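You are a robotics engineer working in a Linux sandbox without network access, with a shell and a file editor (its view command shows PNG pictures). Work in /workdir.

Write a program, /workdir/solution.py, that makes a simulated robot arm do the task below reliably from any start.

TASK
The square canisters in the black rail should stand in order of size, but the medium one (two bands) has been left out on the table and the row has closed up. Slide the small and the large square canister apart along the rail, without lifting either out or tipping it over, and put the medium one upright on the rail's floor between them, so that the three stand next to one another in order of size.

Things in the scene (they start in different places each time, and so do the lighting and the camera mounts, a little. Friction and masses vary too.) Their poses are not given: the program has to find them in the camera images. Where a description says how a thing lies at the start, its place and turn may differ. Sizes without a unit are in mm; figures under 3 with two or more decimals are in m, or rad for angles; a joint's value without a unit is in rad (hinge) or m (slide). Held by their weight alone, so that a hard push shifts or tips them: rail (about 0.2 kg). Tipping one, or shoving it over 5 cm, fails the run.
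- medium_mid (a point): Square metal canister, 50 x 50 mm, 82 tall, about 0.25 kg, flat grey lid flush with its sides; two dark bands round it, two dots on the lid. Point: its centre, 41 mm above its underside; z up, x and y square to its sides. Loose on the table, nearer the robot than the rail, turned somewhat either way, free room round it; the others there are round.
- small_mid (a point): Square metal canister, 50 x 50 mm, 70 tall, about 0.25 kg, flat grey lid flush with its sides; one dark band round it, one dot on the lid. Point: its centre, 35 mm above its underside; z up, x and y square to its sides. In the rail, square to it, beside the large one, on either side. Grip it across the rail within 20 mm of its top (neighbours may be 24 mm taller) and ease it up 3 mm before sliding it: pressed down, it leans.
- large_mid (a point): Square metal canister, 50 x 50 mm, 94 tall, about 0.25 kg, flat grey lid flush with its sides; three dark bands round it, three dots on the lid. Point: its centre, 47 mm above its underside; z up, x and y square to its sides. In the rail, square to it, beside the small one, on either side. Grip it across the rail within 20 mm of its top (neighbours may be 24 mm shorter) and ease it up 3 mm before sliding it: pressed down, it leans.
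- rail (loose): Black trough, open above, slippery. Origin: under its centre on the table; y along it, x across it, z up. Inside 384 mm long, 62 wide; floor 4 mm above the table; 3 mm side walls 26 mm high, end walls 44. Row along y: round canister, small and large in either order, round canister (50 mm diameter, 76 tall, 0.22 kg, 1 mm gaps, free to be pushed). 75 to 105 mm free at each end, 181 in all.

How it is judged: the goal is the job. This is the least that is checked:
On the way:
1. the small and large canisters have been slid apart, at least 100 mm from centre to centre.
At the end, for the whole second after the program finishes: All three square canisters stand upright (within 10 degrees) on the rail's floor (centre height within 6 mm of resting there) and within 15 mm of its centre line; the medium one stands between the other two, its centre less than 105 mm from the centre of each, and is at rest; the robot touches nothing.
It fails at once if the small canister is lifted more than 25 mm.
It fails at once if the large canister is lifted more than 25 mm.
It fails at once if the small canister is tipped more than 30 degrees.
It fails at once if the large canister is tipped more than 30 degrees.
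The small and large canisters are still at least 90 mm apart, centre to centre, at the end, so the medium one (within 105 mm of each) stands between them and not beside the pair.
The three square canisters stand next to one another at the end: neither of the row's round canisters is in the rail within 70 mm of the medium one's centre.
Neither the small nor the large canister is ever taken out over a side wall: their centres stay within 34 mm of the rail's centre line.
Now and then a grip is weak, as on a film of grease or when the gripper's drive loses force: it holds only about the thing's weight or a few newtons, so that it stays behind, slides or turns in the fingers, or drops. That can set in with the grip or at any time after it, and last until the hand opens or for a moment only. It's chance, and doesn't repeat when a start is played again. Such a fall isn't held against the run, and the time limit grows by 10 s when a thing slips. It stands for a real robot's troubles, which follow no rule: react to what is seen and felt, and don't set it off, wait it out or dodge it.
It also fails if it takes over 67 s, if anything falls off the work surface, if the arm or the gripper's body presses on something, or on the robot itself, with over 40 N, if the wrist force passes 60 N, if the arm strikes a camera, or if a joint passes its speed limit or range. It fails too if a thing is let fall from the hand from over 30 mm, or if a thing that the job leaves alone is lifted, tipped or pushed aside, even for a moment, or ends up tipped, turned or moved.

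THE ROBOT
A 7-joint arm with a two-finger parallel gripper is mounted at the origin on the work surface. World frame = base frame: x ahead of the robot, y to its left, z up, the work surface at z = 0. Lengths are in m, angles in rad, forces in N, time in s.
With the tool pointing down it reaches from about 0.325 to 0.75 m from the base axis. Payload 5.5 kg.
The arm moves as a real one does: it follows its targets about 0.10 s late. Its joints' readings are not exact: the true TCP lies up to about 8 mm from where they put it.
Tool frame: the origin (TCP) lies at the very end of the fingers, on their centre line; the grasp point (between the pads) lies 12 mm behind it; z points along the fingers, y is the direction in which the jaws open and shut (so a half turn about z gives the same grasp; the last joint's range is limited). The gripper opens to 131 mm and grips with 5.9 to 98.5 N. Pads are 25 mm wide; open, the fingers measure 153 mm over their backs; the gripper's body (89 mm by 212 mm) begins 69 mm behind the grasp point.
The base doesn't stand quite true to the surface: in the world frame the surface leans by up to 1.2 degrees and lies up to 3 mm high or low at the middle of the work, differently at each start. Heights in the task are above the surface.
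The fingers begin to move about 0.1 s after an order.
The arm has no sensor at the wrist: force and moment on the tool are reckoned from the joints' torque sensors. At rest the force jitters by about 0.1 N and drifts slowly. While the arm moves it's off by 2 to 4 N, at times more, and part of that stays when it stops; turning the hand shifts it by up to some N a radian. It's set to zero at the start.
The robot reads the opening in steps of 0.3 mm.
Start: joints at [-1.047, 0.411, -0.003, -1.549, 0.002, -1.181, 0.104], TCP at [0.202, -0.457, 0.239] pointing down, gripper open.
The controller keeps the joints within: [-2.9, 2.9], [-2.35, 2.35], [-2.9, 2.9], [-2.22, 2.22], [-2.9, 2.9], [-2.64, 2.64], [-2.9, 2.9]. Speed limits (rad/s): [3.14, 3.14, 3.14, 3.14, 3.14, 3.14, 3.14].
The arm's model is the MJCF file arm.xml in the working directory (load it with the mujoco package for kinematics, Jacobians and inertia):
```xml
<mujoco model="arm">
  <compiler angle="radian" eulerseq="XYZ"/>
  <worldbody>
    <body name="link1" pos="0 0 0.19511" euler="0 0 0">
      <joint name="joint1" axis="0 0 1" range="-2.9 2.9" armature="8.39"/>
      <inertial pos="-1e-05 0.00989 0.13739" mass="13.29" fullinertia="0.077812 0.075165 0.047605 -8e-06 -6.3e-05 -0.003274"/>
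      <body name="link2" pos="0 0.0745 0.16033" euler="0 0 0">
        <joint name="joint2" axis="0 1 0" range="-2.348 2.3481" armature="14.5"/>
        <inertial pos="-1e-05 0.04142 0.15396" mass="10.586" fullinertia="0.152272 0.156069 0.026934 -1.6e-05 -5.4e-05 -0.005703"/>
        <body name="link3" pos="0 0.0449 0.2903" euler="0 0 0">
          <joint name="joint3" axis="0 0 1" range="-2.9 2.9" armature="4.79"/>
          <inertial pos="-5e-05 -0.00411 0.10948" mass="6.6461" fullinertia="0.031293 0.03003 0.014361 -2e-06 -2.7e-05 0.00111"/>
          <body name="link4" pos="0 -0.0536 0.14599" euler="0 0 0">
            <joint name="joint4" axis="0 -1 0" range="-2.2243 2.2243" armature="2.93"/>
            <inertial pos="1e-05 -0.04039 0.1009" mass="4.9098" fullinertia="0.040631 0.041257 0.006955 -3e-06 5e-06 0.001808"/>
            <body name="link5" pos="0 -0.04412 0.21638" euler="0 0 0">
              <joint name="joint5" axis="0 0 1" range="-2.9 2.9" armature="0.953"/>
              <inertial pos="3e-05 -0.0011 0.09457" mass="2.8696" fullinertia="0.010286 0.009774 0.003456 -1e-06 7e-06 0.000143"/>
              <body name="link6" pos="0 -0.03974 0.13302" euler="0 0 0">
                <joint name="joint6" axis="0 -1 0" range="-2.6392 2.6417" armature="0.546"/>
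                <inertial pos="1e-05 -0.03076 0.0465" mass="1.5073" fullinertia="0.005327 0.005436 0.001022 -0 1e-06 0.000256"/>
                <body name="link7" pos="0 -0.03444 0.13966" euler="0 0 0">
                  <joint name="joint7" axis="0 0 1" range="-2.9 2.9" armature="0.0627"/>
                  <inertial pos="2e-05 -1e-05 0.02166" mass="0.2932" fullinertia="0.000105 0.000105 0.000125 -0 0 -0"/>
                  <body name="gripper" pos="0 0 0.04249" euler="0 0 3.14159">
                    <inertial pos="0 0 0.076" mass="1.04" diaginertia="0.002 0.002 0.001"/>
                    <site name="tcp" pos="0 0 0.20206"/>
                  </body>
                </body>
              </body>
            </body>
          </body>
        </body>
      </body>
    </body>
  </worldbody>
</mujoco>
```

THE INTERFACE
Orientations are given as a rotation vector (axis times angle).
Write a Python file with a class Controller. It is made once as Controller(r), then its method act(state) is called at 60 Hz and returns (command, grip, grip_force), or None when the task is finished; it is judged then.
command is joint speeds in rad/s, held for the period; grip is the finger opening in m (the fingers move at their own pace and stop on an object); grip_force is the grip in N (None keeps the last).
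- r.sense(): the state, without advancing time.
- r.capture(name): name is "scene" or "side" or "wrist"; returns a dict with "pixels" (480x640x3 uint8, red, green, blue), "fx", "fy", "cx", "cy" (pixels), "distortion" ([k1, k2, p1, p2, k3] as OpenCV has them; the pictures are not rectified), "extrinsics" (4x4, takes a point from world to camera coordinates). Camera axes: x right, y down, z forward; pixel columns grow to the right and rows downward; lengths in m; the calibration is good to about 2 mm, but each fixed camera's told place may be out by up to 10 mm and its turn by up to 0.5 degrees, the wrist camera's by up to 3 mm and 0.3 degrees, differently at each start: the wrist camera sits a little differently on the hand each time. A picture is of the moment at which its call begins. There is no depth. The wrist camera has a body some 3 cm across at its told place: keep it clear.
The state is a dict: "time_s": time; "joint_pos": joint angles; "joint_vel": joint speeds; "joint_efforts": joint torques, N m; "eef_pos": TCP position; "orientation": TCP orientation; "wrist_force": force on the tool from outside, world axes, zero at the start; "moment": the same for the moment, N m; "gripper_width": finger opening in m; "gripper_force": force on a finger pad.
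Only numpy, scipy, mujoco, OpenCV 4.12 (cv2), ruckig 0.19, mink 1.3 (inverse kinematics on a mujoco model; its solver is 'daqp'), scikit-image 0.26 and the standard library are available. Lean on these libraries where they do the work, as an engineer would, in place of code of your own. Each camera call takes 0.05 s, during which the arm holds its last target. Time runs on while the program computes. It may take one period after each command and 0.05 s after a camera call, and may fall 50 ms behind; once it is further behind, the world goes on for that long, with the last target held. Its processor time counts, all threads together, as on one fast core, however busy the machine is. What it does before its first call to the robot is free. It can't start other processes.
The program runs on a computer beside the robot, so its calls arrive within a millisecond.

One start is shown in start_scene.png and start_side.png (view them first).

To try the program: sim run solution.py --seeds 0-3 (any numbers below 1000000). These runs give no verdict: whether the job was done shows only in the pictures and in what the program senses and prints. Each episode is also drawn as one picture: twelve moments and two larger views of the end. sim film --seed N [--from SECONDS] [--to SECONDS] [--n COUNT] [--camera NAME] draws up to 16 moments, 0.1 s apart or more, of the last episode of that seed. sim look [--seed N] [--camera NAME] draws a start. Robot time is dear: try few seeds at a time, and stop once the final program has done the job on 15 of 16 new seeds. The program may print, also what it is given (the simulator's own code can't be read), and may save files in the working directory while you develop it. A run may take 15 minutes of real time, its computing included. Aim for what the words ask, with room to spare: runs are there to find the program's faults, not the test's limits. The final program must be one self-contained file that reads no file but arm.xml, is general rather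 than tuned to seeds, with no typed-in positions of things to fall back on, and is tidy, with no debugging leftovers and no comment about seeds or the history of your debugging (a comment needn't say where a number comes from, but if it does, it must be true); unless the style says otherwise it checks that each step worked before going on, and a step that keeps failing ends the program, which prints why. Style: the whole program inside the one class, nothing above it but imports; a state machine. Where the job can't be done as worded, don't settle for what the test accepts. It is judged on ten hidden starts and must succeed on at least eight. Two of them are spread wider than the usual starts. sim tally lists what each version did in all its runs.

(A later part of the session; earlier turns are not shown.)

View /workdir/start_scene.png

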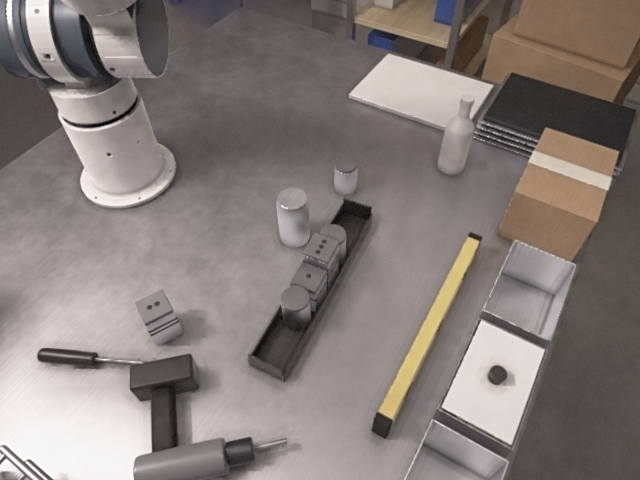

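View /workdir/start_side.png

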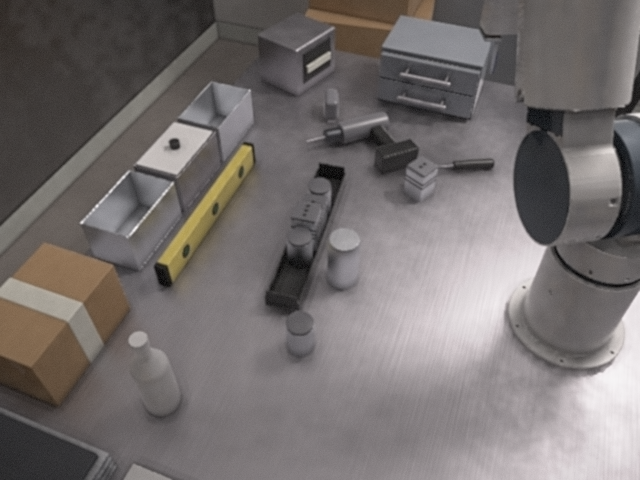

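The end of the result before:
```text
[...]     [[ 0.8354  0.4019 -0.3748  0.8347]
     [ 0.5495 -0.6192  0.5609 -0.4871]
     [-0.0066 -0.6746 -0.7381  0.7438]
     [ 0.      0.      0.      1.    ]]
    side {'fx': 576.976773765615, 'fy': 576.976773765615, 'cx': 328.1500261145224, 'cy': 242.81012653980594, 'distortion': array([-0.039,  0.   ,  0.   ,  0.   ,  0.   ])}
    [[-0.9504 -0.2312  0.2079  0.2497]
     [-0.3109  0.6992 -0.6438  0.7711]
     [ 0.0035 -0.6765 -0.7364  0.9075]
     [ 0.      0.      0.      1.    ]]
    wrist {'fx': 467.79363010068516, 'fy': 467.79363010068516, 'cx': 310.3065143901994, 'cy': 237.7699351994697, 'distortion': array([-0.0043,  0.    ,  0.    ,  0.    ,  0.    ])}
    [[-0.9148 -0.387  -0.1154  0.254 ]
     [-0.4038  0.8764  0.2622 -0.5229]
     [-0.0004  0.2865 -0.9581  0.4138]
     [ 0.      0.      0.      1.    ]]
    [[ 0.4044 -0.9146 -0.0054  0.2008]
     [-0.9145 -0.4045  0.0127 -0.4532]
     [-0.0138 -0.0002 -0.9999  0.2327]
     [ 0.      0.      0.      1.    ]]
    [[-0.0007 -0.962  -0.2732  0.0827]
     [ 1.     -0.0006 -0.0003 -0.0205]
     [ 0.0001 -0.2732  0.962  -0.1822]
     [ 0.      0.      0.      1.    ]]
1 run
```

```bash
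cd /workdir; cat > base.txt <<'E'
import numpy as np, pickle, time, mujoco, mink, ruckig, cv2
from scipy.spatial.transform import Rotation
np.set_printoptions(precision=4,suppress=True,linewidth=200)
class Controller:
    DT=1/60
    def __init__(s,r):
        s.r=r
        s.model=mujoco.MjModel.from_xml_path('arm.xml')
        s.cfg=mink.Configuration(s.model)
        s.task=mink.FrameTask('tcp','site',1.0,0.5,lm_damping=1e-4)
        s.post=mink.PostureTask(s.model,cost=[1e-3,1e-3,2e-2,1e-3,1e-3,1e-3,1e-3],gain=0.05)
        s.lim=[mink.ConfigurationLimit(s.model),mink.VelocityLimit(s.model,{f'joint{i}':2.4 for i in range(1,8)})]
        s.st=r.sense(); q=s.st['joint_pos'].copy(); s.cfg.update(q); q[2]=0; s.post.set_target(q)
        R=Rotation.from_rotvec(s.st['orientation']).as_matrix()
        s.pose=np.r_[s.st['eef_pos'],np.arctan2(R[1,0],R[0,0]),0]
        s.g=s.run(); s.grip=0.131; s.shots=[]; s.log=[]
    def act(s,st):
        s.st=st
        s.log.append(np.r_[st['time_s'],s.pose,st['eef_pos'],st['wrist_force'],s.cfg.q,st['joint_pos']])
        v=next(s.g,None)
        return None if v is None else (v,s.grip,30)
    def step(s):
        R=Rotation.from_euler('ZYX',[s.pose[3],s.pose[4],np.pi]).as_matrix()
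        s.task.set_target(mink.SE3.from_rotation_and_translation(mink.SO3.from_matrix(R),s.pose[:3]))
        v=mink.solve_ik(s.cfg,[s.task,s.post],s.DT,'daqp',1e-6,limits=s.lim); s.cfg.integrate_inplace(v,s.DT); return v
    def move(s,goal,v=0.5):
        o=ruckig.Ruckig(5,s.DT);i=ruckig.InputParameter(5);out=ruckig.OutputParameter(5)
        i.current_position=list(s.pose);i.target_position=list(goal);i.max_velocity=[v]*3+[1.5,1];i.max_acceleration=[1.2]*3+[4,3];i.max_jerk=[8]*3+[25,20]
        i.synchronization=ruckig.Synchronization.Phase
        while True:
            res=o.update(i,out); out.pass_to_input(i); s.pose=np.array(out.new_position); yield s.step()
            if res!=ruckig.Result.Working: break
    def hold(s,t):
        for _ in range(int(t*60)): yield s.step()
    def shot(s,n):
        st=s.r.sense();c=s.r.capture(n); c['st']=st; c['name']=n; s.shots.append(c)
E
cat base.txt > probe1.py; cat >> probe1.py <<'E'
    def run(s):
        s.shot('scene');s.shot('side');s.shot('wrist')
        for y in (-0.17,0.15):
            yield from s.move([0.53,y,0.33,0,0]); yield from s.hold(0.4); s.shot('wrist')
            print(s.st['time_s'],s.st['eef_pos'],s.st['orientation'],s.st['joint_pos']-s.cfg.q,s.st['wrist_force'])
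        pickle.dump((s.shots,np.array(s.log)),open(f'data/p1_{int(time.time()*1000)}.pk','wb'))
E
sim run probe1.py --seeds 1-6; ls data
cat > v.py <<'E'
import pickle,glob,cv2,numpy as np
F=sorted(glob.glob('data/p1_*'))
I=[[c['pixels'][...,::-1] for c in pickle.load(open(f,'rb'))[0][3:]] for f in F]
for k in (0,1): cv2.imwrite(f'm{k}.png',np.vstack([np.hstack(i[::-1]) for i in I[3*k:3*k+3]]))
E
python v.py
```

View /workdir/m0.png

View /workdir/m1.png

```text
seed 1: ran (4.88 s)
  peaks (forces smoothed over 0.04 s; joint_speed as a share of its limit): {'wrist_N': 2.6, 'joint_speed': 0.38}
  printed:
    1.8667 [ 0.5322 -0.1713  0.3366] [ 3.1367 -0.0016  0.0207] [ 0.0009 -0.0079 -0.0019  0.0056 -0.0009  0.0005  0.0003] [0.4872 5.1057 0.1935]
    3.5333 [0.5331 0.15   0.3364] [-3.1382  0.0007 -0.0214] [-0.0007 -0.0073  0.      0.0065 -0.0019  0.0001 -0.0001] [2.5626 6.4429 0.3681]
seed 2: ran (4.88 s)
  peaks (forces smoothed over 0.04 s; joint_speed as a share of its limit): {'wrist_N': 2.33, 'joint_speed': 0.38}
  printed:
    1.8667 [ 0.5294 -0.171   0.3308] [ 3.1395 -0.0025  0.001 ] [ 0.0005 -0.0014 -0.0022 -0.0006 -0.0009  0.0003  0.0003] [-0.5956  0.1429 -1.7016]
    3.5333 [0.5304 0.1487 0.3303] [ 3.1399 -0.0014  0.0017] [-0.0011 -0.0005 -0.0001 -0.0003 -0.002   0.0002 -0.0001] [ 1.1901 -0.4199  0.8442]
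seed 3: ran (4.88 s)
  peaks (forces smoothed over 0.04 s; joint_speed as a share of its limit): {'wrist_N': 2.32, 'joint_speed': 0.38}
  printed:
    1.8667 [ 0.5294 -0.1711  0.3308] [ 3.1394 -0.0026  0.001 ] [ 0.0004 -0.0014 -0.0021 -0.0006 -0.001   0.0003  0.0003] [-1.669  -1.9348 -2.0725]
    3.5333 [0.5304 0.1486 0.3304] [ 3.1397 -0.0016  0.0018] [-0.0011 -0.0005 -0.0003 -0.0003 -0.002   0.0001 -0.0001] [-1.6896 -1.7623 -1.4627]
seed 4: ran (4.88 s)
  peaks (forces smoothed over 0.04 s; joint_speed as a share of its limit): {'wrist_N': 2.59, 'joint_speed': 0.38}
  printed:
    1.8667 [ 0.5321 -0.1713  0.3366] [ 3.1367 -0.0016  0.0208] [ 0.0008 -0.0079 -0.0019  0.0055 -0.001   0.0005  0.0003] [ 4.0724 -1.2418 -0.5017]
    3.5333 [0.533  0.15   0.3364] [-3.1383  0.0008 -0.0214] [-0.0007 -0.0073 -0.      0.0064 -0.0019  0.0001 -0.0001] [ 6.5407 -0.2681  1.5755]
seed 5: ran (4.88 s)
  peaks (forces smoothed over 0.04 s; joint_speed as a share of its limit): {'wrist_N': 2.37, 'joint_speed': 0.38}
  printed:
    1.8667 [ 0.5294 -0.171   0.3308] [ 3.1394 -0.0025  0.0011] [ 0.0007 -0.0014 -0.0023 -0.0006 -0.0009  0.0004  0.0003] [-0.9188 -2.909  -0.7024]
    3.5333 [0.5304 0.1487 0.3303] [ 3.1399 -0.0014  0.0018] [-0.0011 -0.0005 -0.     -0.0003 -0.002   0.0002 -0.0001] [-1.3871 -3.8055 -1.3841]
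seed 6: ran (4.88 s)
  peaks (forces smoothed over 0.04 s; joint_speed as a share of its limit): {'wrist_N': 2.36, 'joint_speed': 0.38}
  printed:
    1.8667 [ 0.5294 -0.1708  0.3308] [ 3.1395 -0.002   0.0011] [ 0.0009 -0.0014 -0.0022 -0.0006 -0.0008  0.0003  0.0003] [-6.1152 -1.4392 -1.4506]
    3.5333 [0.5304 0.1489 0.3303] [ 3.14   -0.0006  0.0017] [-0.0008 -0.0005  0.0001 -0.0003 -0.0019  0.0002 -0.0001] [-3.8899 -2.2507 -0.0257]
seed 1 drawn, picture: /workdir/pics/film_7_1.png
seed 2 drawn, picture: /workdir/pics/film_7_2.png
seed 3 drawn, picture: /workdir/pics/film_7_3.png
seed 4 drawn, picture: /workdir/pics/film_7_4.png
seed 5 drawn, picture: /workdir/pics/film_7_5.png
seed 6 drawn, picture: /workdir/pics/film_7_6.png
6 run
p1_1799216716377.pk
p1_1799216717523.pk
p1_1799216717683.pk
p1_1799216717921.pk
p1_1799216731349.pk
p1_1799216732547.pk
```

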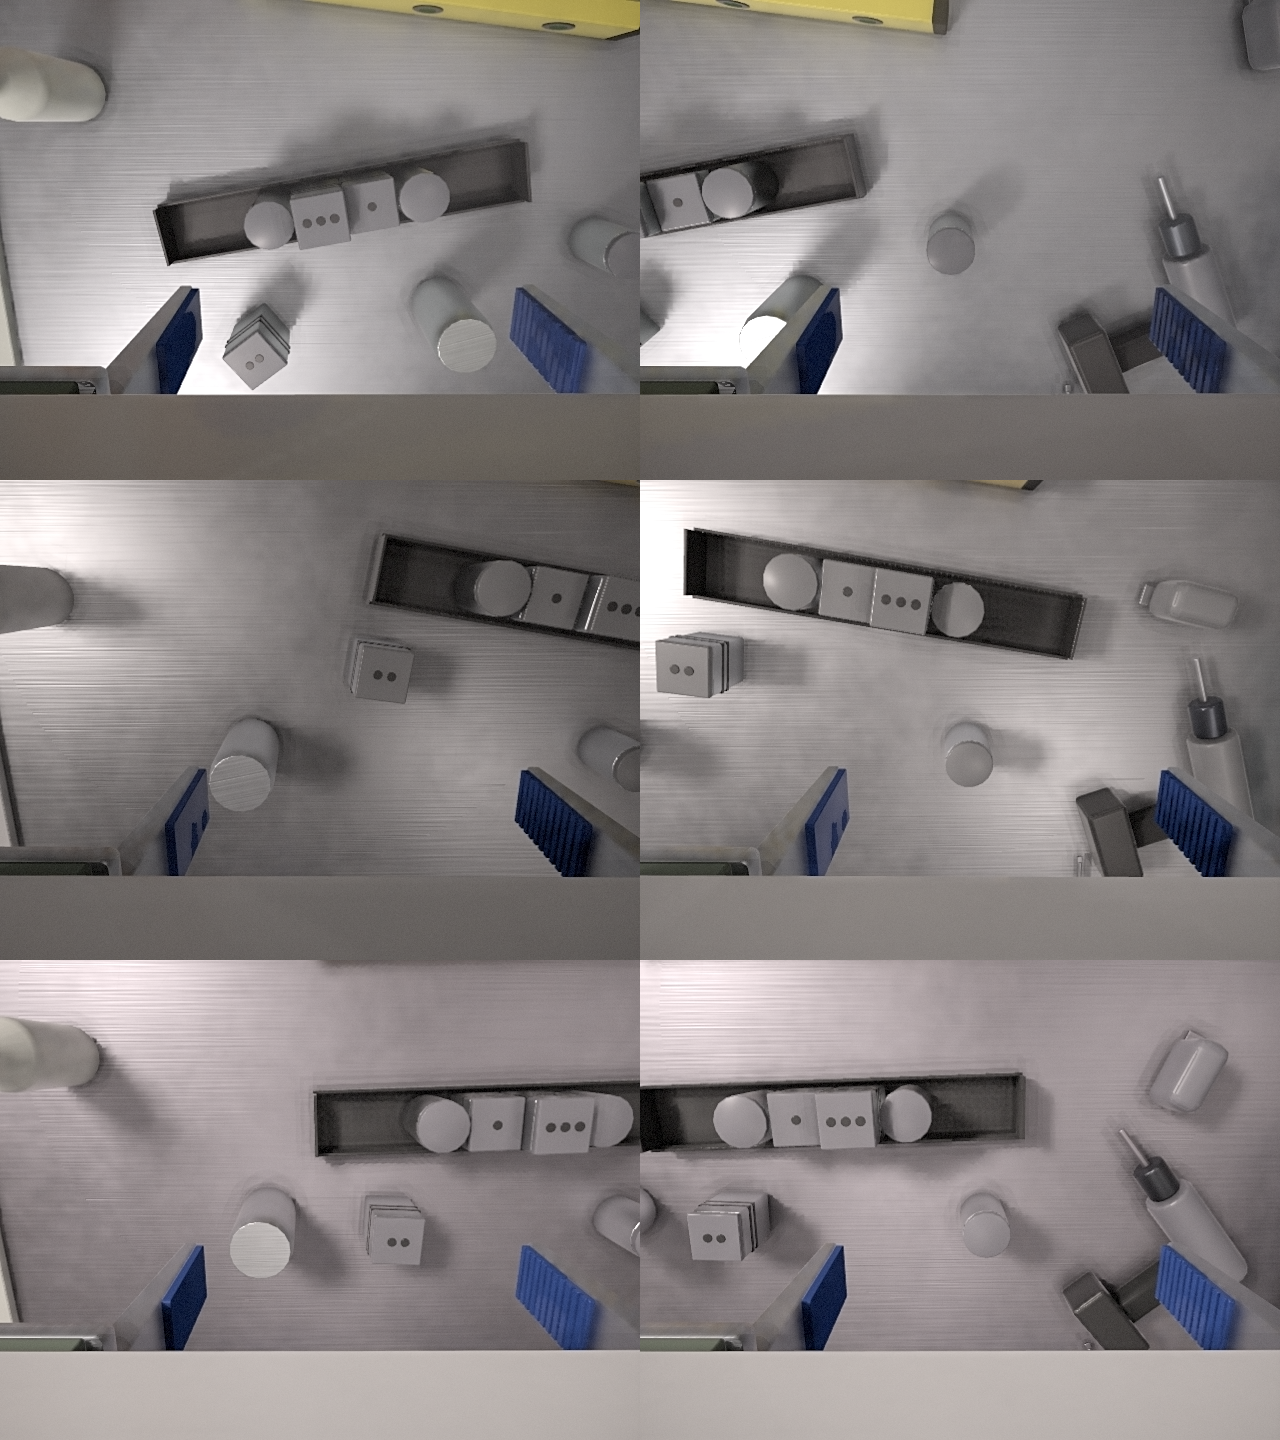

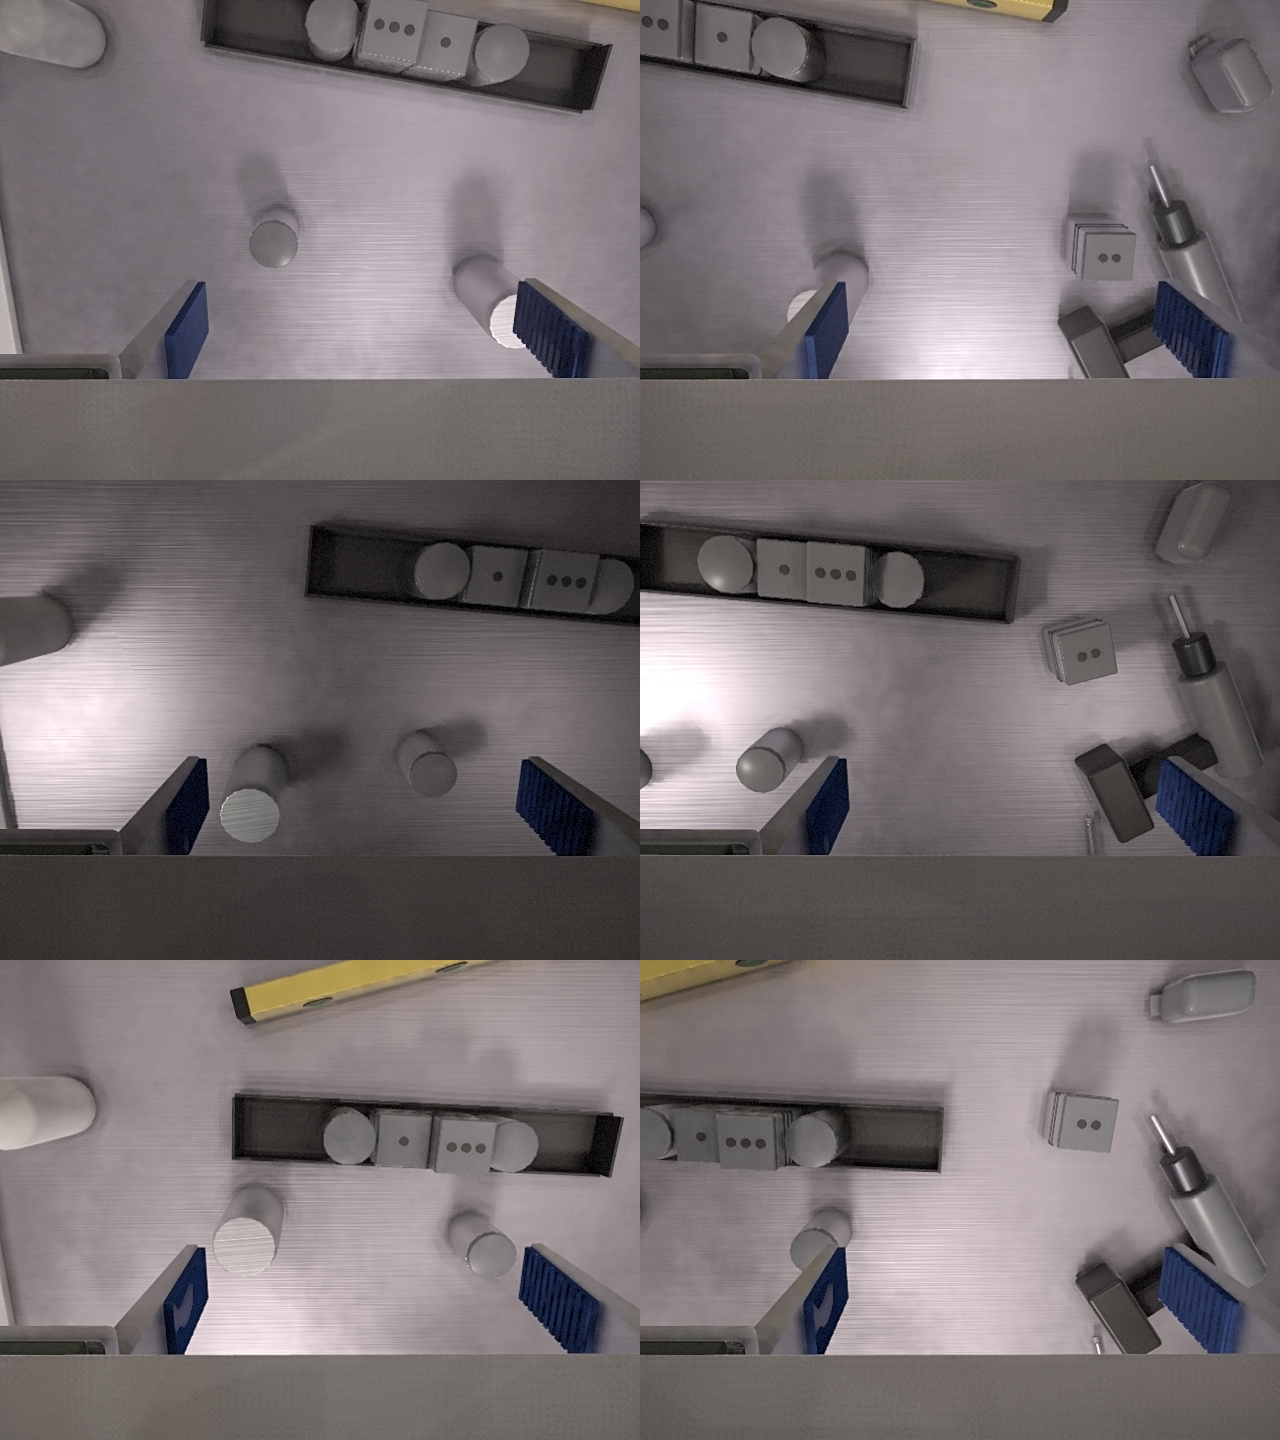

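```bash
cd /workdir; cat > v.py <<'E'
import pickle,glob,cv2,numpy as np
from scipy.spatial.transform import Rotation as R
np.set_printoptions(precision=4,suppress=True,linewidth=200)
F=sorted(glob.glob('data/p1_*'))
D=[pickle.load(open(f,'rb')) for f in F]
L=D[0][1]
for l in L[::8]: print(l[0],(l[6:9]-l[1:4])*1000,l[9:12],l[19:26]-l[12:19])
rows=[]
for S,_ in D:
    c=S[3];st=c['st']
    H=np.eye(4);H[:3,:3]=R.from_rotvec(st['orientation']).as_matrix();H[:3,3]=st['eef_pos']
    T=c['extrinsics']@H; print(np.linalg.inv(T)[:3,3],R.from_matrix(np.linalg.inv(T)[:3,:3]).as_euler('zyx',degrees=True),c['fx'],c['cx'],c['cy'],c['distortion'][0])
    K=np.array([[c['fx'],0,c['cx']],[0,c['fy'],c['cy']],[0,0,1]])
    P=np.array([[x,y,z] for y in(-.0655,.0655) for x in (-.0125,.0125) for z in (0,-.024)])
    uv=cv2.projectPoints(P,cv2.Rodrigues(T[:3,:3])[0],T[:3,3],K,c['distortion'])[0][:,0]
    im=cv2.resize(c['pixels'][...,::-1],None,fx=3,fy=3,interpolation=cv2.INTER_CUBIC)
    for p in uv: cv2.circle(im,tuple(np.int32(p*3+1)),2,(0,0,255),-1)
    rows.append(np.hstack([im[780:1200,420:660],im[780:1200,1500:1800]]))
cv2.imwrite('m0.png',np.vstack([np.hstack(rows[:3]),np.hstack(rows[3:])]))
cv2.imwrite('m1.png',cv2.resize(D[1][0][3]['pixels'][40:240,0:360,::-1],None,fx=4,fy=4,interpolation=cv2.INTER_CUBIC))
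E
python v.py
```

View /workdir/m0.png

View /workdir/m1.png

```text
0.0 [0. 0. 0.] [0. 0. 0.] [0. 0. 0. 0. 0. 0. 0.]
0.2833 [-2.4242 -3.2066 -0.8408] [-0.5361  2.9918 -0.9296] [-0.0082  0.0073 -0.0009  0.0089  0.0022 -0.0041  0.0002]
0.4167 [-14.7199 -15.3221  -1.2665] [-2.9183  1.2126  0.0259] [-0.0401  0.0118 -0.0022  0.0135  0.0004  0.0053  0.0124]
0.55 [-27.3955 -28.4936  -4.5671] [-1.055  -0.0016 -0.2396] [-0.0783  0.0177 -0.0029  0.0115  0.0003  0.0179  0.0214]
0.6833 [-36.4063 -36.3868  -7.0546] [ 0.4838 -0.4539  0.3683] [-0.1054  0.0093 -0.0034 -0.0087  0.0005  0.0301  0.0275]
0.8167 [-38.3145 -34.8994  -8.2272] [ 2.2556  4.89   -0.6002] [-0.1038 -0.0105 -0.0038 -0.0401  0.0011  0.0382  0.0315]
0.95 [-37.4063 -34.7942  -4.452 ] [1.1868 3.828  1.5461] [-0.0947 -0.0364 -0.0046 -0.0662  0.0013  0.046   0.0386]
1.0833 [-32.788  -30.6866  -2.0305] [2.8091 3.6485 1.8155] [-0.0746 -0.0508 -0.0046 -0.0822  0.0011  0.0494  0.0429]
1.2167 [-19.397  -17.9951   0.7122] [3.8098 6.189  1.8966] [-0.0404 -0.0434 -0.0027 -0.0652  0.0015  0.0389  0.0334]
1.35 [-5.9954 -5.6194  3.443 ] [2.7526 6.1381 0.3414] [-0.0115 -0.024  -0.0022 -0.0282  0.0015  0.0193  0.0158]
1.4833 [ 0.8477 -0.1868  5.4437] [2.504  5.5476 1.4257] [ 0.0016 -0.011  -0.0023 -0.0023  0.0006  0.0047  0.0034]
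1.6167 [ 1.2581 -1.3101  6.753 ] [2.9417 6.5491 0.4375] [ 0.0011 -0.01   -0.0026  0.0026 -0.0008  0.0015  0.0009]
1.75 [ 1.6463 -1.715   6.9217] [1.7217 4.682  0.7085] [ 0.0007 -0.009  -0.0027  0.0046 -0.001   0.0007  0.0005]
1.9333 [ 2.3327 -1.1345  6.4276] [1.3757 5.0218 0.6048] [ 0.0009 -0.0075 -0.0016  0.0059 -0.0009  0.0003  0.0002]
2.0667 [ 2.3975 -5.6408  6.3715] [1.2059 5.2554 0.7213] [-0.0071 -0.0039 -0.0014  0.0115 -0.001  -0.0018 -0.0077]
2.2 [  1.8616 -22.5483   4.8523] [ 2.5523  1.8027 -0.1538] [-0.0359  0.0108 -0.0022  0.0298 -0.0025 -0.0098 -0.0294]
2.3333 [  1.8739 -35.629    3.5547] [3.065  3.2034 0.3138] [-0.0615  0.0165 -0.0019  0.0349 -0.0024 -0.0116 -0.0555]
2.4667 [  2.6447 -46.4731   4.4871] [1.6052 3.1726 0.2868] [-0.0837  0.0106 -0.002   0.0282 -0.0023 -0.0092 -0.0784]
2.6 [  3.258  -46.8516   5.3365] [ 1.8215  5.4588 -0.2375] [-0.0856 -0.0035 -0.0017  0.0092 -0.002  -0.0029 -0.0841]
2.7333 [  1.9064 -39.2634   5.4975] [-0.1912  6.2299 -1.3294] [-0.0707 -0.019  -0.0007 -0.0138 -0.0016  0.0056 -0.0726]
2.8667 [  2.4828 -23.5892   7.4987] [1.8974 6.6962 1.3317] [-0.042  -0.0239  0.0002 -0.0159 -0.0016  0.0086 -0.0476]
3.0 [ 2.0529 -8.7626  6.574 ] [ 1.8631  6.2821 -0.3473] [-0.0157 -0.0165  0.0005 -0.0072 -0.0015  0.0057 -0.0221]
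3.1333 [2.3199 0.0678 6.2892] [2.2612 6.963  0.0176] [-0.0006 -0.0092  0.0003  0.0032 -0.0017  0.0016 -0.0043]
3.2667 [ 2.7815 -0.2654  6.4937] [1.9857 5.0922 0.5703] [-0.0008 -0.0081 -0.0001  0.0054 -0.0019  0.0004 -0.0007]
3.4 [ 2.996  -0.2316  6.6118] [1.0834 5.1469 1.2453] [-0.0009 -0.0078 -0.0001  0.0061 -0.0019  0.0002 -0.0002]
3.5333 [ 3.058  -0.0061  6.426 ] [2.5626 6.4429 0.3681] [-0.0007 -0.0073  0.      0.0065 -0.0019  0.0001 -0.0001]
[ 0.0827 -0.0206 -0.1819] [ 90.0295 -15.8919   0.0204] 467.79363010068516 310.3065143901994 237.7699351994697 -0.004331645730342644
[ 0.0827 -0.0206 -0.1819] [ 90.03   -15.8917   0.0205] 467.79363010068516 310.3065143901994 237.7699351994697 -0.004331645730342644
[ 0.0827 -0.0206 -0.1819] [ 90.0304 -15.8909   0.0207] 467.79363010068516 310.3065143901994 237.7699351994697 -0.004331645730342644
[ 0.0827 -0.0206 -0.1819] [ 90.0299 -15.8919   0.0208] 467.79363010068516 310.3065143901994 237.7699351994697 -0.004331645730342644
[ 0.0827 -0.0206 -0.1819] [ 90.0292 -15.8912   0.0212] 467.79363010068516 310.3065143901994 237.7699351994697 -0.004331645730342644
[ 0.0827 -0.0206 -0.1819] [ 90.0303 -15.8927   0.02  ] 467.79363010068516 310.3065143901994 237.7699351994697 -0.004331645730342644
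```

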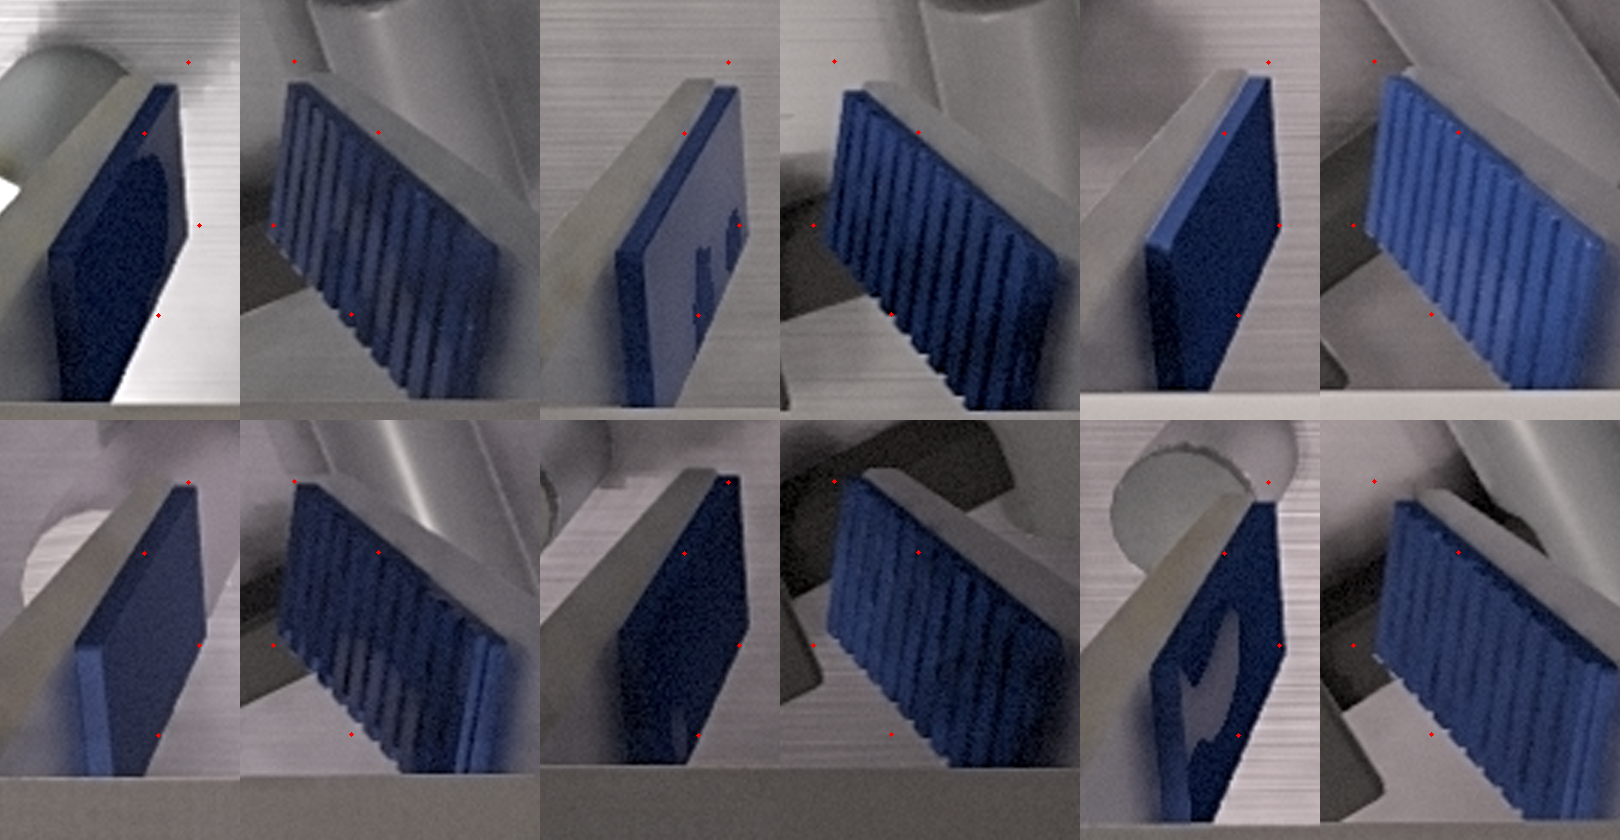

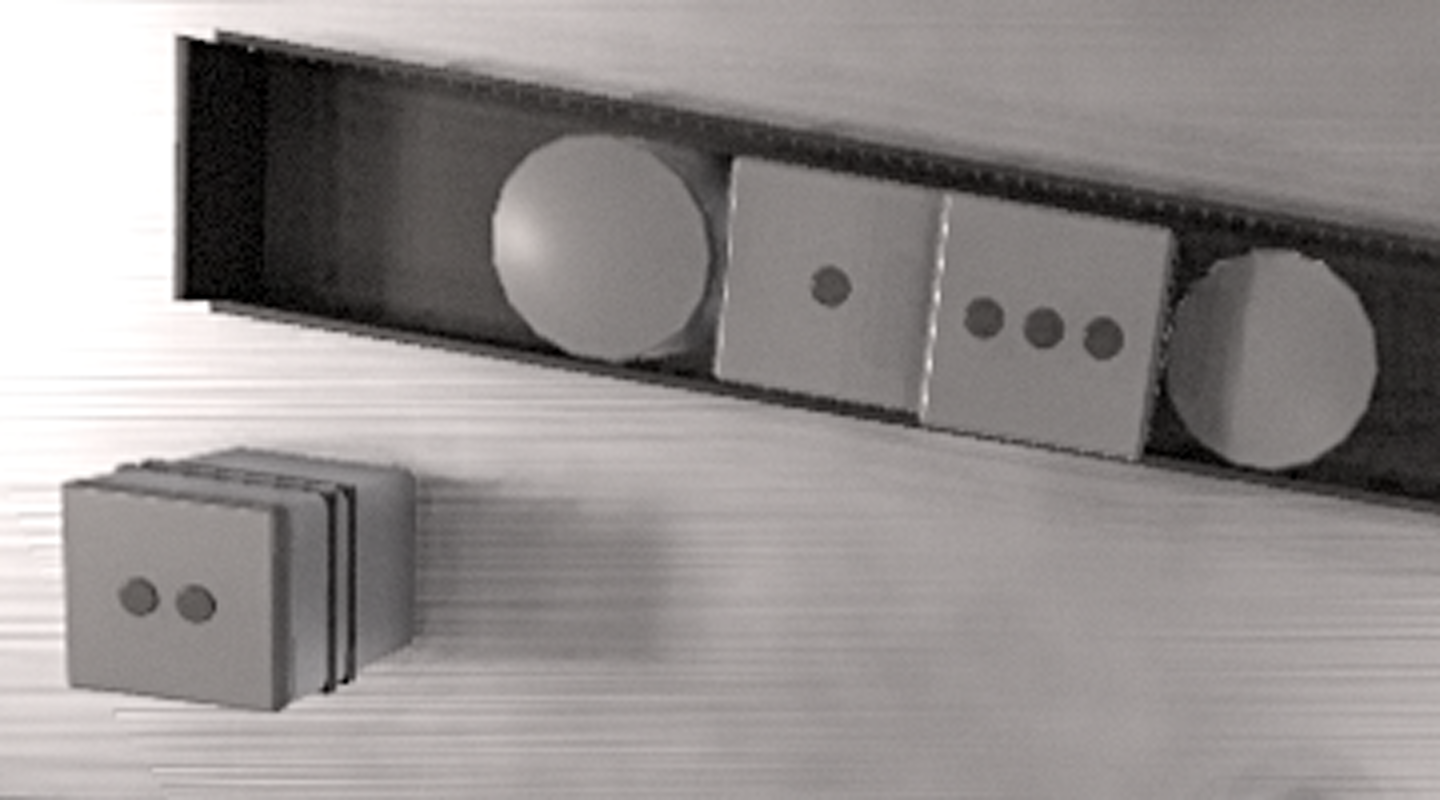

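```bash
cd /workdir; cat > vis.py <<'E'
import pickle,glob,cv2,numpy as np,time
from scipy.spatial.transform import Rotation as R
np.set_printoptions(precision=4,suppress=True,linewidth=200)
F=sorted(glob.glob('data/p1_*'))
D=[pickle.load(open(f,'rb'))[0] for f in F]
def K(c): return np.array([[c['fx'],0,c['cx']],[0,c['fy'],c['cy']],[0,0,1]])
def rays(c,uv,T=None):
    T=np.linalg.inv(c['extrinsics']) if T is None else T
    n=cv2.undistortPoints(np.asarray(uv,float).reshape(-1,1,2),K(c),c['distortion'])[:,0]
    return T[:3,3],np.c_[n,np.ones(len(n))]@T[:3,:3].T
def plane(c,uv,z,T=None):
    o,d=rays(c,uv,T); return o+d*((z-o[2])/d[:,2:])
def hand(c):
    st=c['st'];H=np.eye(4);H[:3,:3]=R.from_rotvec(st['orientation']).as_matrix();H[:3,3]=st['eef_pos'];return H
def pads(c):
    p=cv2.GaussianBlur(c['pixels'].astype(np.float32),(0,0),0.8)
    blue=(p[...,2]-np.maximum(p[...,0],p[...,1]))
    m=((blue>8)&(blue>0.15*p[...,2])).astype(np.uint8)
    n,lab,s,cen=cv2.connectedComponentsWithStats(m)
    two=sorted(1+np.argsort(-s[1:,4])[:2],key=lambda i:cen[i,0])
    T=np.linalg.inv(c['extrinsics']@hand(c)); out=[]
    for i,sg in zip(two,(1,-1)):
        v,u=np.nonzero(lab==i); P=plane(c,np.c_[u,v],0,T)
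        top=P[:,0].max()
        rows=range(v.min()+8,v.min()+40)
        e=plane(c,[(sg*(sg*u[v==r]).max()+sg*.5,r) for r in rows],0,T)
        out+= [top,np.median(e[:,1])]
    return np.array(out)*1000
if __name__=='__main__':
  for S in D:
    for c in S[2:]:
        o=pads(c); print(o,'mid',(o[1]+o[3])/2,'w',o[3]-o[1],c['st']['gripper_width'])
    print()
  def tri(cs,uvs):
    A=np.zeros((3,3));b=np.zeros(3)
    for c,uv in zip(cs,uvs):
        o,d=rays(c,[uv]);d=d[0]/np.linalg.norm(d);M=np.eye(3)-np.outer(d,d);A+=M;b+=M@o
    return np.linalg.solve(A,b)
  print('tall',tri([D[0][4],D[0][3]],[(467,344),(128,339)]))
  print('short',tri([D[1][4],D[1][3]],[(637,288),(329,282)]))
  for S in D:
    print(plane(S[0],[(0,0)],0))
  im=[]
  for S in D:
    im.append(np.hstack([S[0]['pixels'],S[1]['pixels']])[...,::-1])
  cv2.imwrite('m0.png',np.vstack(im[:3]))
E
python vis.py
```

View /workdir/m0.png

```text
[  9.5663 -67.5176   8.6003  70.5138] mid 1.4981011686396428 w 138.0314467091476 0.13104
[  9.1216 -67.9818   9.0536  64.7739] mid -1.60391275652362 w 132.7556952009329 0.13104
[  8.6696 -68.8878   9.0483  64.927 ] mid -1.980403219627128 w 133.81480744740009 0.13104

[  9.1145 -65.6283   8.1462  66.996 ] mid 0.6838666432667964 w 132.62432833513296 0.13104
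[  8.6756 -65.5096   8.1559  67.0563] mid 0.7733481305405903 w 132.5658483703188 0.13104
[  8.6714 -67.9967   8.1514  67.2673] mid -0.3647118093330093 w 135.26392959678725 0.13104

[ 10.4734 -65.4321  10.404   66.9052] mid 0.7365496597877126 w 132.3373192403752 0.13104
[ 10.4691 -65.4106  10.8433  66.3628] mid 0.47613913006216535 w 131.77340844157726 0.13104
[ 10.4588 -65.395   10.3892  66.8816] mid 0.7432961699354692 w 132.27666971122198 0.13104

[ 11.793  -64.5316  11.2826  66.3292] mid 0.8987967592994082 w 130.86075490475014 0.13104
[ 11.7882 -64.5252  12.1642  65.1874] mid 0.3310879148238186 w 129.71265813439163 0.13104
[ 11.7966 -64.4189  11.7279  66.2196] mid 0.9003491799012977 w 130.6385632671573 0.13104

[ 13.5708 -64.1824  13.0609  66.6311] mid 1.2243711816449903 w 130.81353685183558 0.13104
[ 13.1334 -64.0733  13.5096  66.0984] mid 1.0125977386249119 w 130.17170407458735 0.13104
[ 13.1227 -64.2693  13.0531  66.8871] mid 1.3088553411971802 w 131.15639069176262 0.13104

[  9.5683 -64.7537   9.4969  69.0063] mid 2.1262741496630113 w 133.76000646379947 0.13104
[  9.5673 -64.7939   9.4944  67.8136] mid 1.5098535046233081 w 132.60748897610284 0.13104
[  9.1133 -64.9252   9.4884  68.7185] mid 1.8966342841634827 w 133.6436340088293 0.13104

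tall [0.4013 0.0224 0.1147]
short [ 0.4328 -0.1699  0.06  ]
[[-1.306   0.4539  0.    ]]
[[-1.1229  0.318   0.    ]]
[[-1.0392  0.2735  0.    ]]
[[-1.3741  0.3923  0.    ]]
[[-1.1377  0.3597  0.    ]]
[[-1.2574  0.4135  0.    ]]
```

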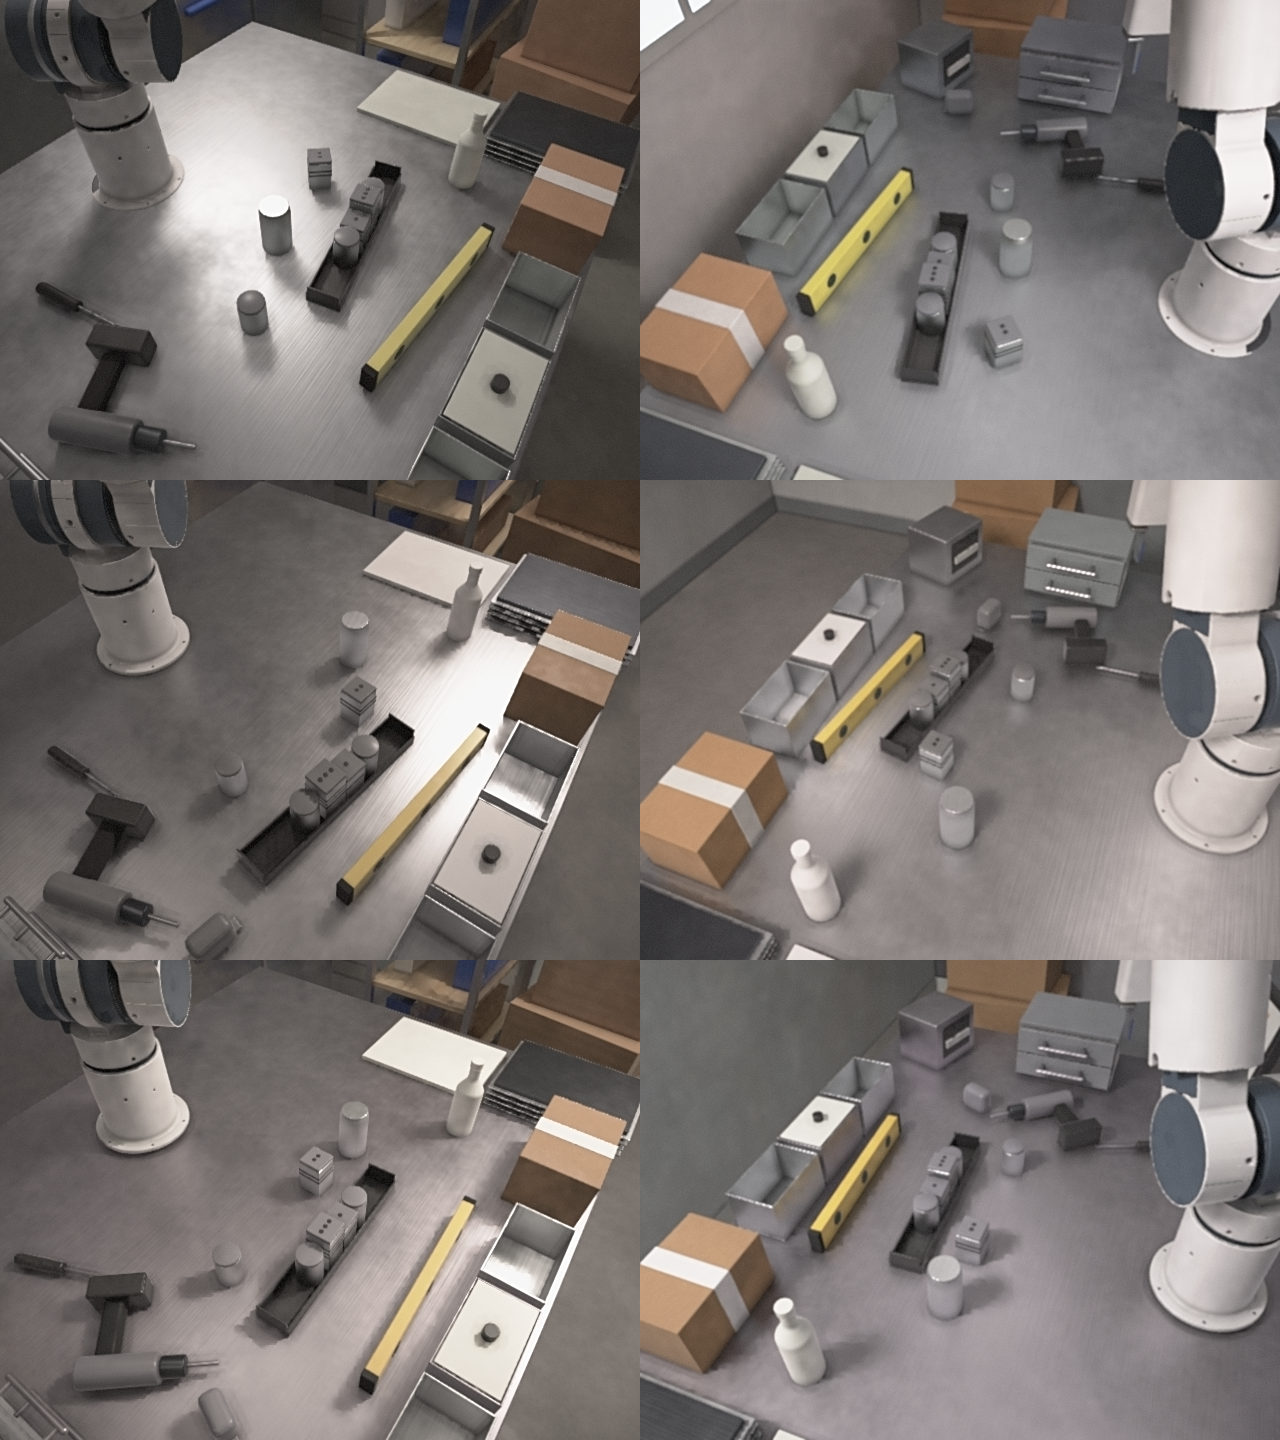

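```bash
cd /workdir; cat > v2.py <<'E'
from vis import *
def dots(c,z=0.085):
    g=cv2.GaussianBlur(cv2.cvtColor(c['pixels'],cv2.COLOR_RGB2GRAY).astype(np.float32),(0,0),1.0)
    o,_=rays(c,[(0,0)]); size=0.009*c['fx']/(o[2]-z)
    k=int(1.5*size)|1
    ratio=g/(cv2.morphologyEx(g,cv2.MORPH_CLOSE,np.ones((k,k),np.uint8))+1e-3)
    out=[]
    for th in (0.78,0.86,0.68,0.92):
        for ct in cv2.findContours((ratio<th).astype(np.uint8),cv2.RETR_LIST,cv2.CHAIN_APPROX_NONE)[0]:
            if not 1.5*size<len(ct)<5*size: continue
            a=cv2.contourArea(ct); (u,v),rad=cv2.minEnclosingCircle(ct)
            if a<0.68*np.pi*rad**2 or not .55*size<2*rad<1.4*size: continue
            if any(np.hypot(u-p[0],v-p[1])<rad for p in out): continue
            m=cv2.moments(ct)
            out.append((m['m10']/m['m00'],m['m01']/m['m00'],2*rad/size,ratio[int(v),int(u)],th))
    return np.array(out).reshape(-1,5)
def tri(cs,uvs):
    A=np.zeros((3,3));b=np.zeros(3)
    for c,uv in zip(cs,uvs):
        o,d=rays(c,[uv]);d=d[0]/np.linalg.norm(d);M=np.eye(3)-np.outer(d,d);A+=M;b+=M@o
    return np.linalg.solve(A,b)
for S in D:
    t=time.time();a,b=dots(S[3]),dots(S[4]);print('t',time.time()-t)
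    A,B=plane(S[3],a[:,:2],.09),plane(S[4],b[:,:2],.09)
    print(np.c_[A[:,:2],a]);print(np.c_[B[:,:2],b])
    if len(A)==len(B)or 1:
        for P,c,p in((A,S[3],a),(B,S[4],b)):
            for i in range(len(P)):
                for j in range(i):
                    if 0.022<np.linalg.norm(P[i]-P[j])<.03: print('  span at z=.098',np.linalg.norm(np.subtract(*plane(c,p[[i,j],:2],.098))))
E
python v2.py
```

```text
t 0.03911137580871582
[[  0.5315   0.1022  37.5    202.       0.9513   0.6435   0.78  ]]
[[  0.5118   0.1749 306.7667 222.93     0.8934   0.6572   0.78  ]
 [  0.5144   0.162  320.5016 220.2444   0.9519   0.6406   0.78  ]
 [  0.5165   0.1492 334.1327 218.0032   0.923    0.6589   0.78  ]
 [  0.5277   0.1144 371.5366 206.3496   0.8405   0.6644   0.78  ]
 [  0.3623   0.2341 249.5622 364.6707   0.8354   0.791    0.86  ]
 [  0.3507   0.3168 170.0667 374.5636   0.7117   0.9642   0.92  ]
 [  0.3701   0.2241 259.1111 357.8626   0.9862   0.8527   0.92  ]]
  span at z=.098 0.025688845361746076
t 0.02189779281616211
[[  0.5372   0.0881  48.8364 190.7222   0.9697   0.6613   0.78  ]
 [  0.5389   0.1007  34.7072 188.9782   0.9637   0.6843   0.78  ]
 [  0.5958  -0.1202 275.4023 124.1287   1.0613   0.5467   0.78  ]
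 [  0.5979  -0.1072 260.5358 121.679    1.028    0.537    0.78  ]
 [  0.6001  -0.0944 245.7778 119.2275   1.0086   0.5868   0.78  ]
 [  0.6069  -0.061  207.2385 111.2385   0.977    0.6001   0.78  ]
 [  0.5865  -0.1894 353.8288 134.8288   0.5924   0.9092   0.92  ]]
[[  0.5324   0.095  391.1051 196.4114   0.9444   0.5329   0.78  ]
 [  0.5341   0.1077 377.3768 194.6232   0.9569   0.5292   0.78  ]
 [  0.5928  -0.1098 626.0212 128.6709   1.1662   0.4622   0.78  ]
 [  0.5949  -0.097  612.0763 126.1743   1.1572   0.4865   0.78  ]
 [  0.602   -0.0467 556.3163 117.8783   1.0824   0.4573   0.78  ]
 [  0.6422   0.0896 403.3675  69.4188   0.5918   1.       0.92  ]]
  span at z=.098 0.02571443409129218
t 0.01713728904724121
[[  0.4519   0.0705  80.6604 278.324    0.9637   0.5193   0.78  ]
 [  0.4525   0.0832  67.4107 277.7917   0.9637   0.4856   0.78  ]
 [  0.5635  -0.0567 205.3783 161.3254   1.0067   0.5836   0.78  ]
 [  0.5631  -0.0435 190.6667 161.8042   0.9868   0.5553   0.78  ]
 [  0.564   -0.0699 220.0429 160.7595   1.036    0.5632   0.78  ]
 [  0.565   -0.0123 155.7835 159.8262   0.9755   0.5595   0.78  ]]
[[  0.4483   0.078  404.6289 282.3162   0.9014   0.5145   0.78  ]
 [  0.4489   0.0906 391.6084 281.8188   0.9357   0.5276   0.78  ]
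 [  0.5587  -0.0478 550.5152 167.3788   1.045    0.4959   0.78  ]
 [  0.5596  -0.0738 579.5    166.3638   1.1003   0.4915   0.78  ]
 [  0.5593  -0.0608 565.029  166.7415   1.0931   0.4968   0.78  ]
 [  0.561    0.0005 497.3641 164.9524   0.9709   0.4941   0.78  ]]
  span at z=.098 0.025938260439375648
  span at z=.098 0.025608957423219062
t 0.01416778564453125
[[  0.476   -0.3112 475.8    257.5667   0.8575   0.6085   0.78  ]
 [  0.4762  -0.2986 462.8    257.4333   0.8575   0.6579   0.78  ]
 [  0.6743   0.0429  81.5431  36.634    1.1186   0.5656   0.78  ]
 [  0.6844   0.0915  22.5356  23.9152   1.2447   0.5573   0.78  ]
 [  0.6867   0.1046   6.6034  20.954    1.2426   0.546    0.78  ]]
[[  0.6707   0.0562 445.1561  41.8439   1.0431   0.6202   0.78  ]
 [  0.6804   0.0876 409.      29.5      1.1163   0.6145   0.78  ]
 [  0.6828   0.1005 393.8944  26.5775   1.1007   0.6328   0.78  ]
 [  0.685    0.1135 378.6643  23.7045   1.0884   0.5947   0.78  ]]
  span at z=.098 0.025828607922639583
t 0.01935267448425293
[[  0.4638  -0.373  542.5161 265.4086   0.7737   0.8372   0.78  ]
 [  0.5495  -0.2701 441.8986 176.3594   0.9584   0.661    0.78  ]
 [  0.5527  -0.2818 455.1327 172.8091   0.9551   0.6596   0.78  ]
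 [  0.6203  -0.0647 210.5338  95.1824   1.1013   0.5764   0.78  ]
 [  0.6216  -0.0515 195.1632  93.646    1.0941   0.5869   0.78  ]
 [  0.6227  -0.0384 179.9236  92.3542   1.1026   0.5927   0.78  ]
 [  0.6254  -0.0077 144.0175  89.2206   1.0497   0.6304   0.78  ]]
[[  0.6151  -0.0661 580.6034 102.4483   1.1928   0.4502   0.78  ]
 [  0.6164  -0.0533 566.1785 100.8796   1.1347   0.4777   0.78  ]
 [  0.6174  -0.0406 551.7665  99.6603   1.1572   0.4622   0.78  ]
 [  0.6204   0.007  497.3641  96.0402   1.0612   0.4732   0.78  ]]
  span at z=.098 0.02589568416336688
  span at z=.098 0.025088166955989876
t 0.014750957489013672
[[  0.5439   0.0225 119.9953 183.2861   1.0622   0.5532   0.78  ]
 [  0.5446   0.0358 105.1918 182.5731   1.0675   0.5315   0.78  ]
 [  0.5452   0.0493  90.3333 181.9239   1.0459   0.5449   0.78  ]
 [  0.5501   0.0756  60.6638 176.6239   1.0169   0.5776   0.78  ]
 [  0.56    -0.2814 455.6207 164.7845   0.9637   0.5923   0.78  ]
 [  0.5611  -0.2687 441.569  163.5259   0.9637   0.6073   0.78  ]]
[[  0.5401   0.0143 480.3279 187.9426   0.9708   0.6152   0.78  ]
 [  0.5406   0.0277 465.7163 187.3912   1.0012   0.6158   0.78  ]
 [  0.5414   0.0409 451.3533 186.5869   0.9761   0.6156   0.78  ]
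 [  0.5466   0.0847 403.5283 180.934    0.9356   0.6304   0.78  ]]
  span at z=.098 0.02635408463216041
  span at z=.098 0.026227823587660248
  span at z=.098 0.02607858309845407
```

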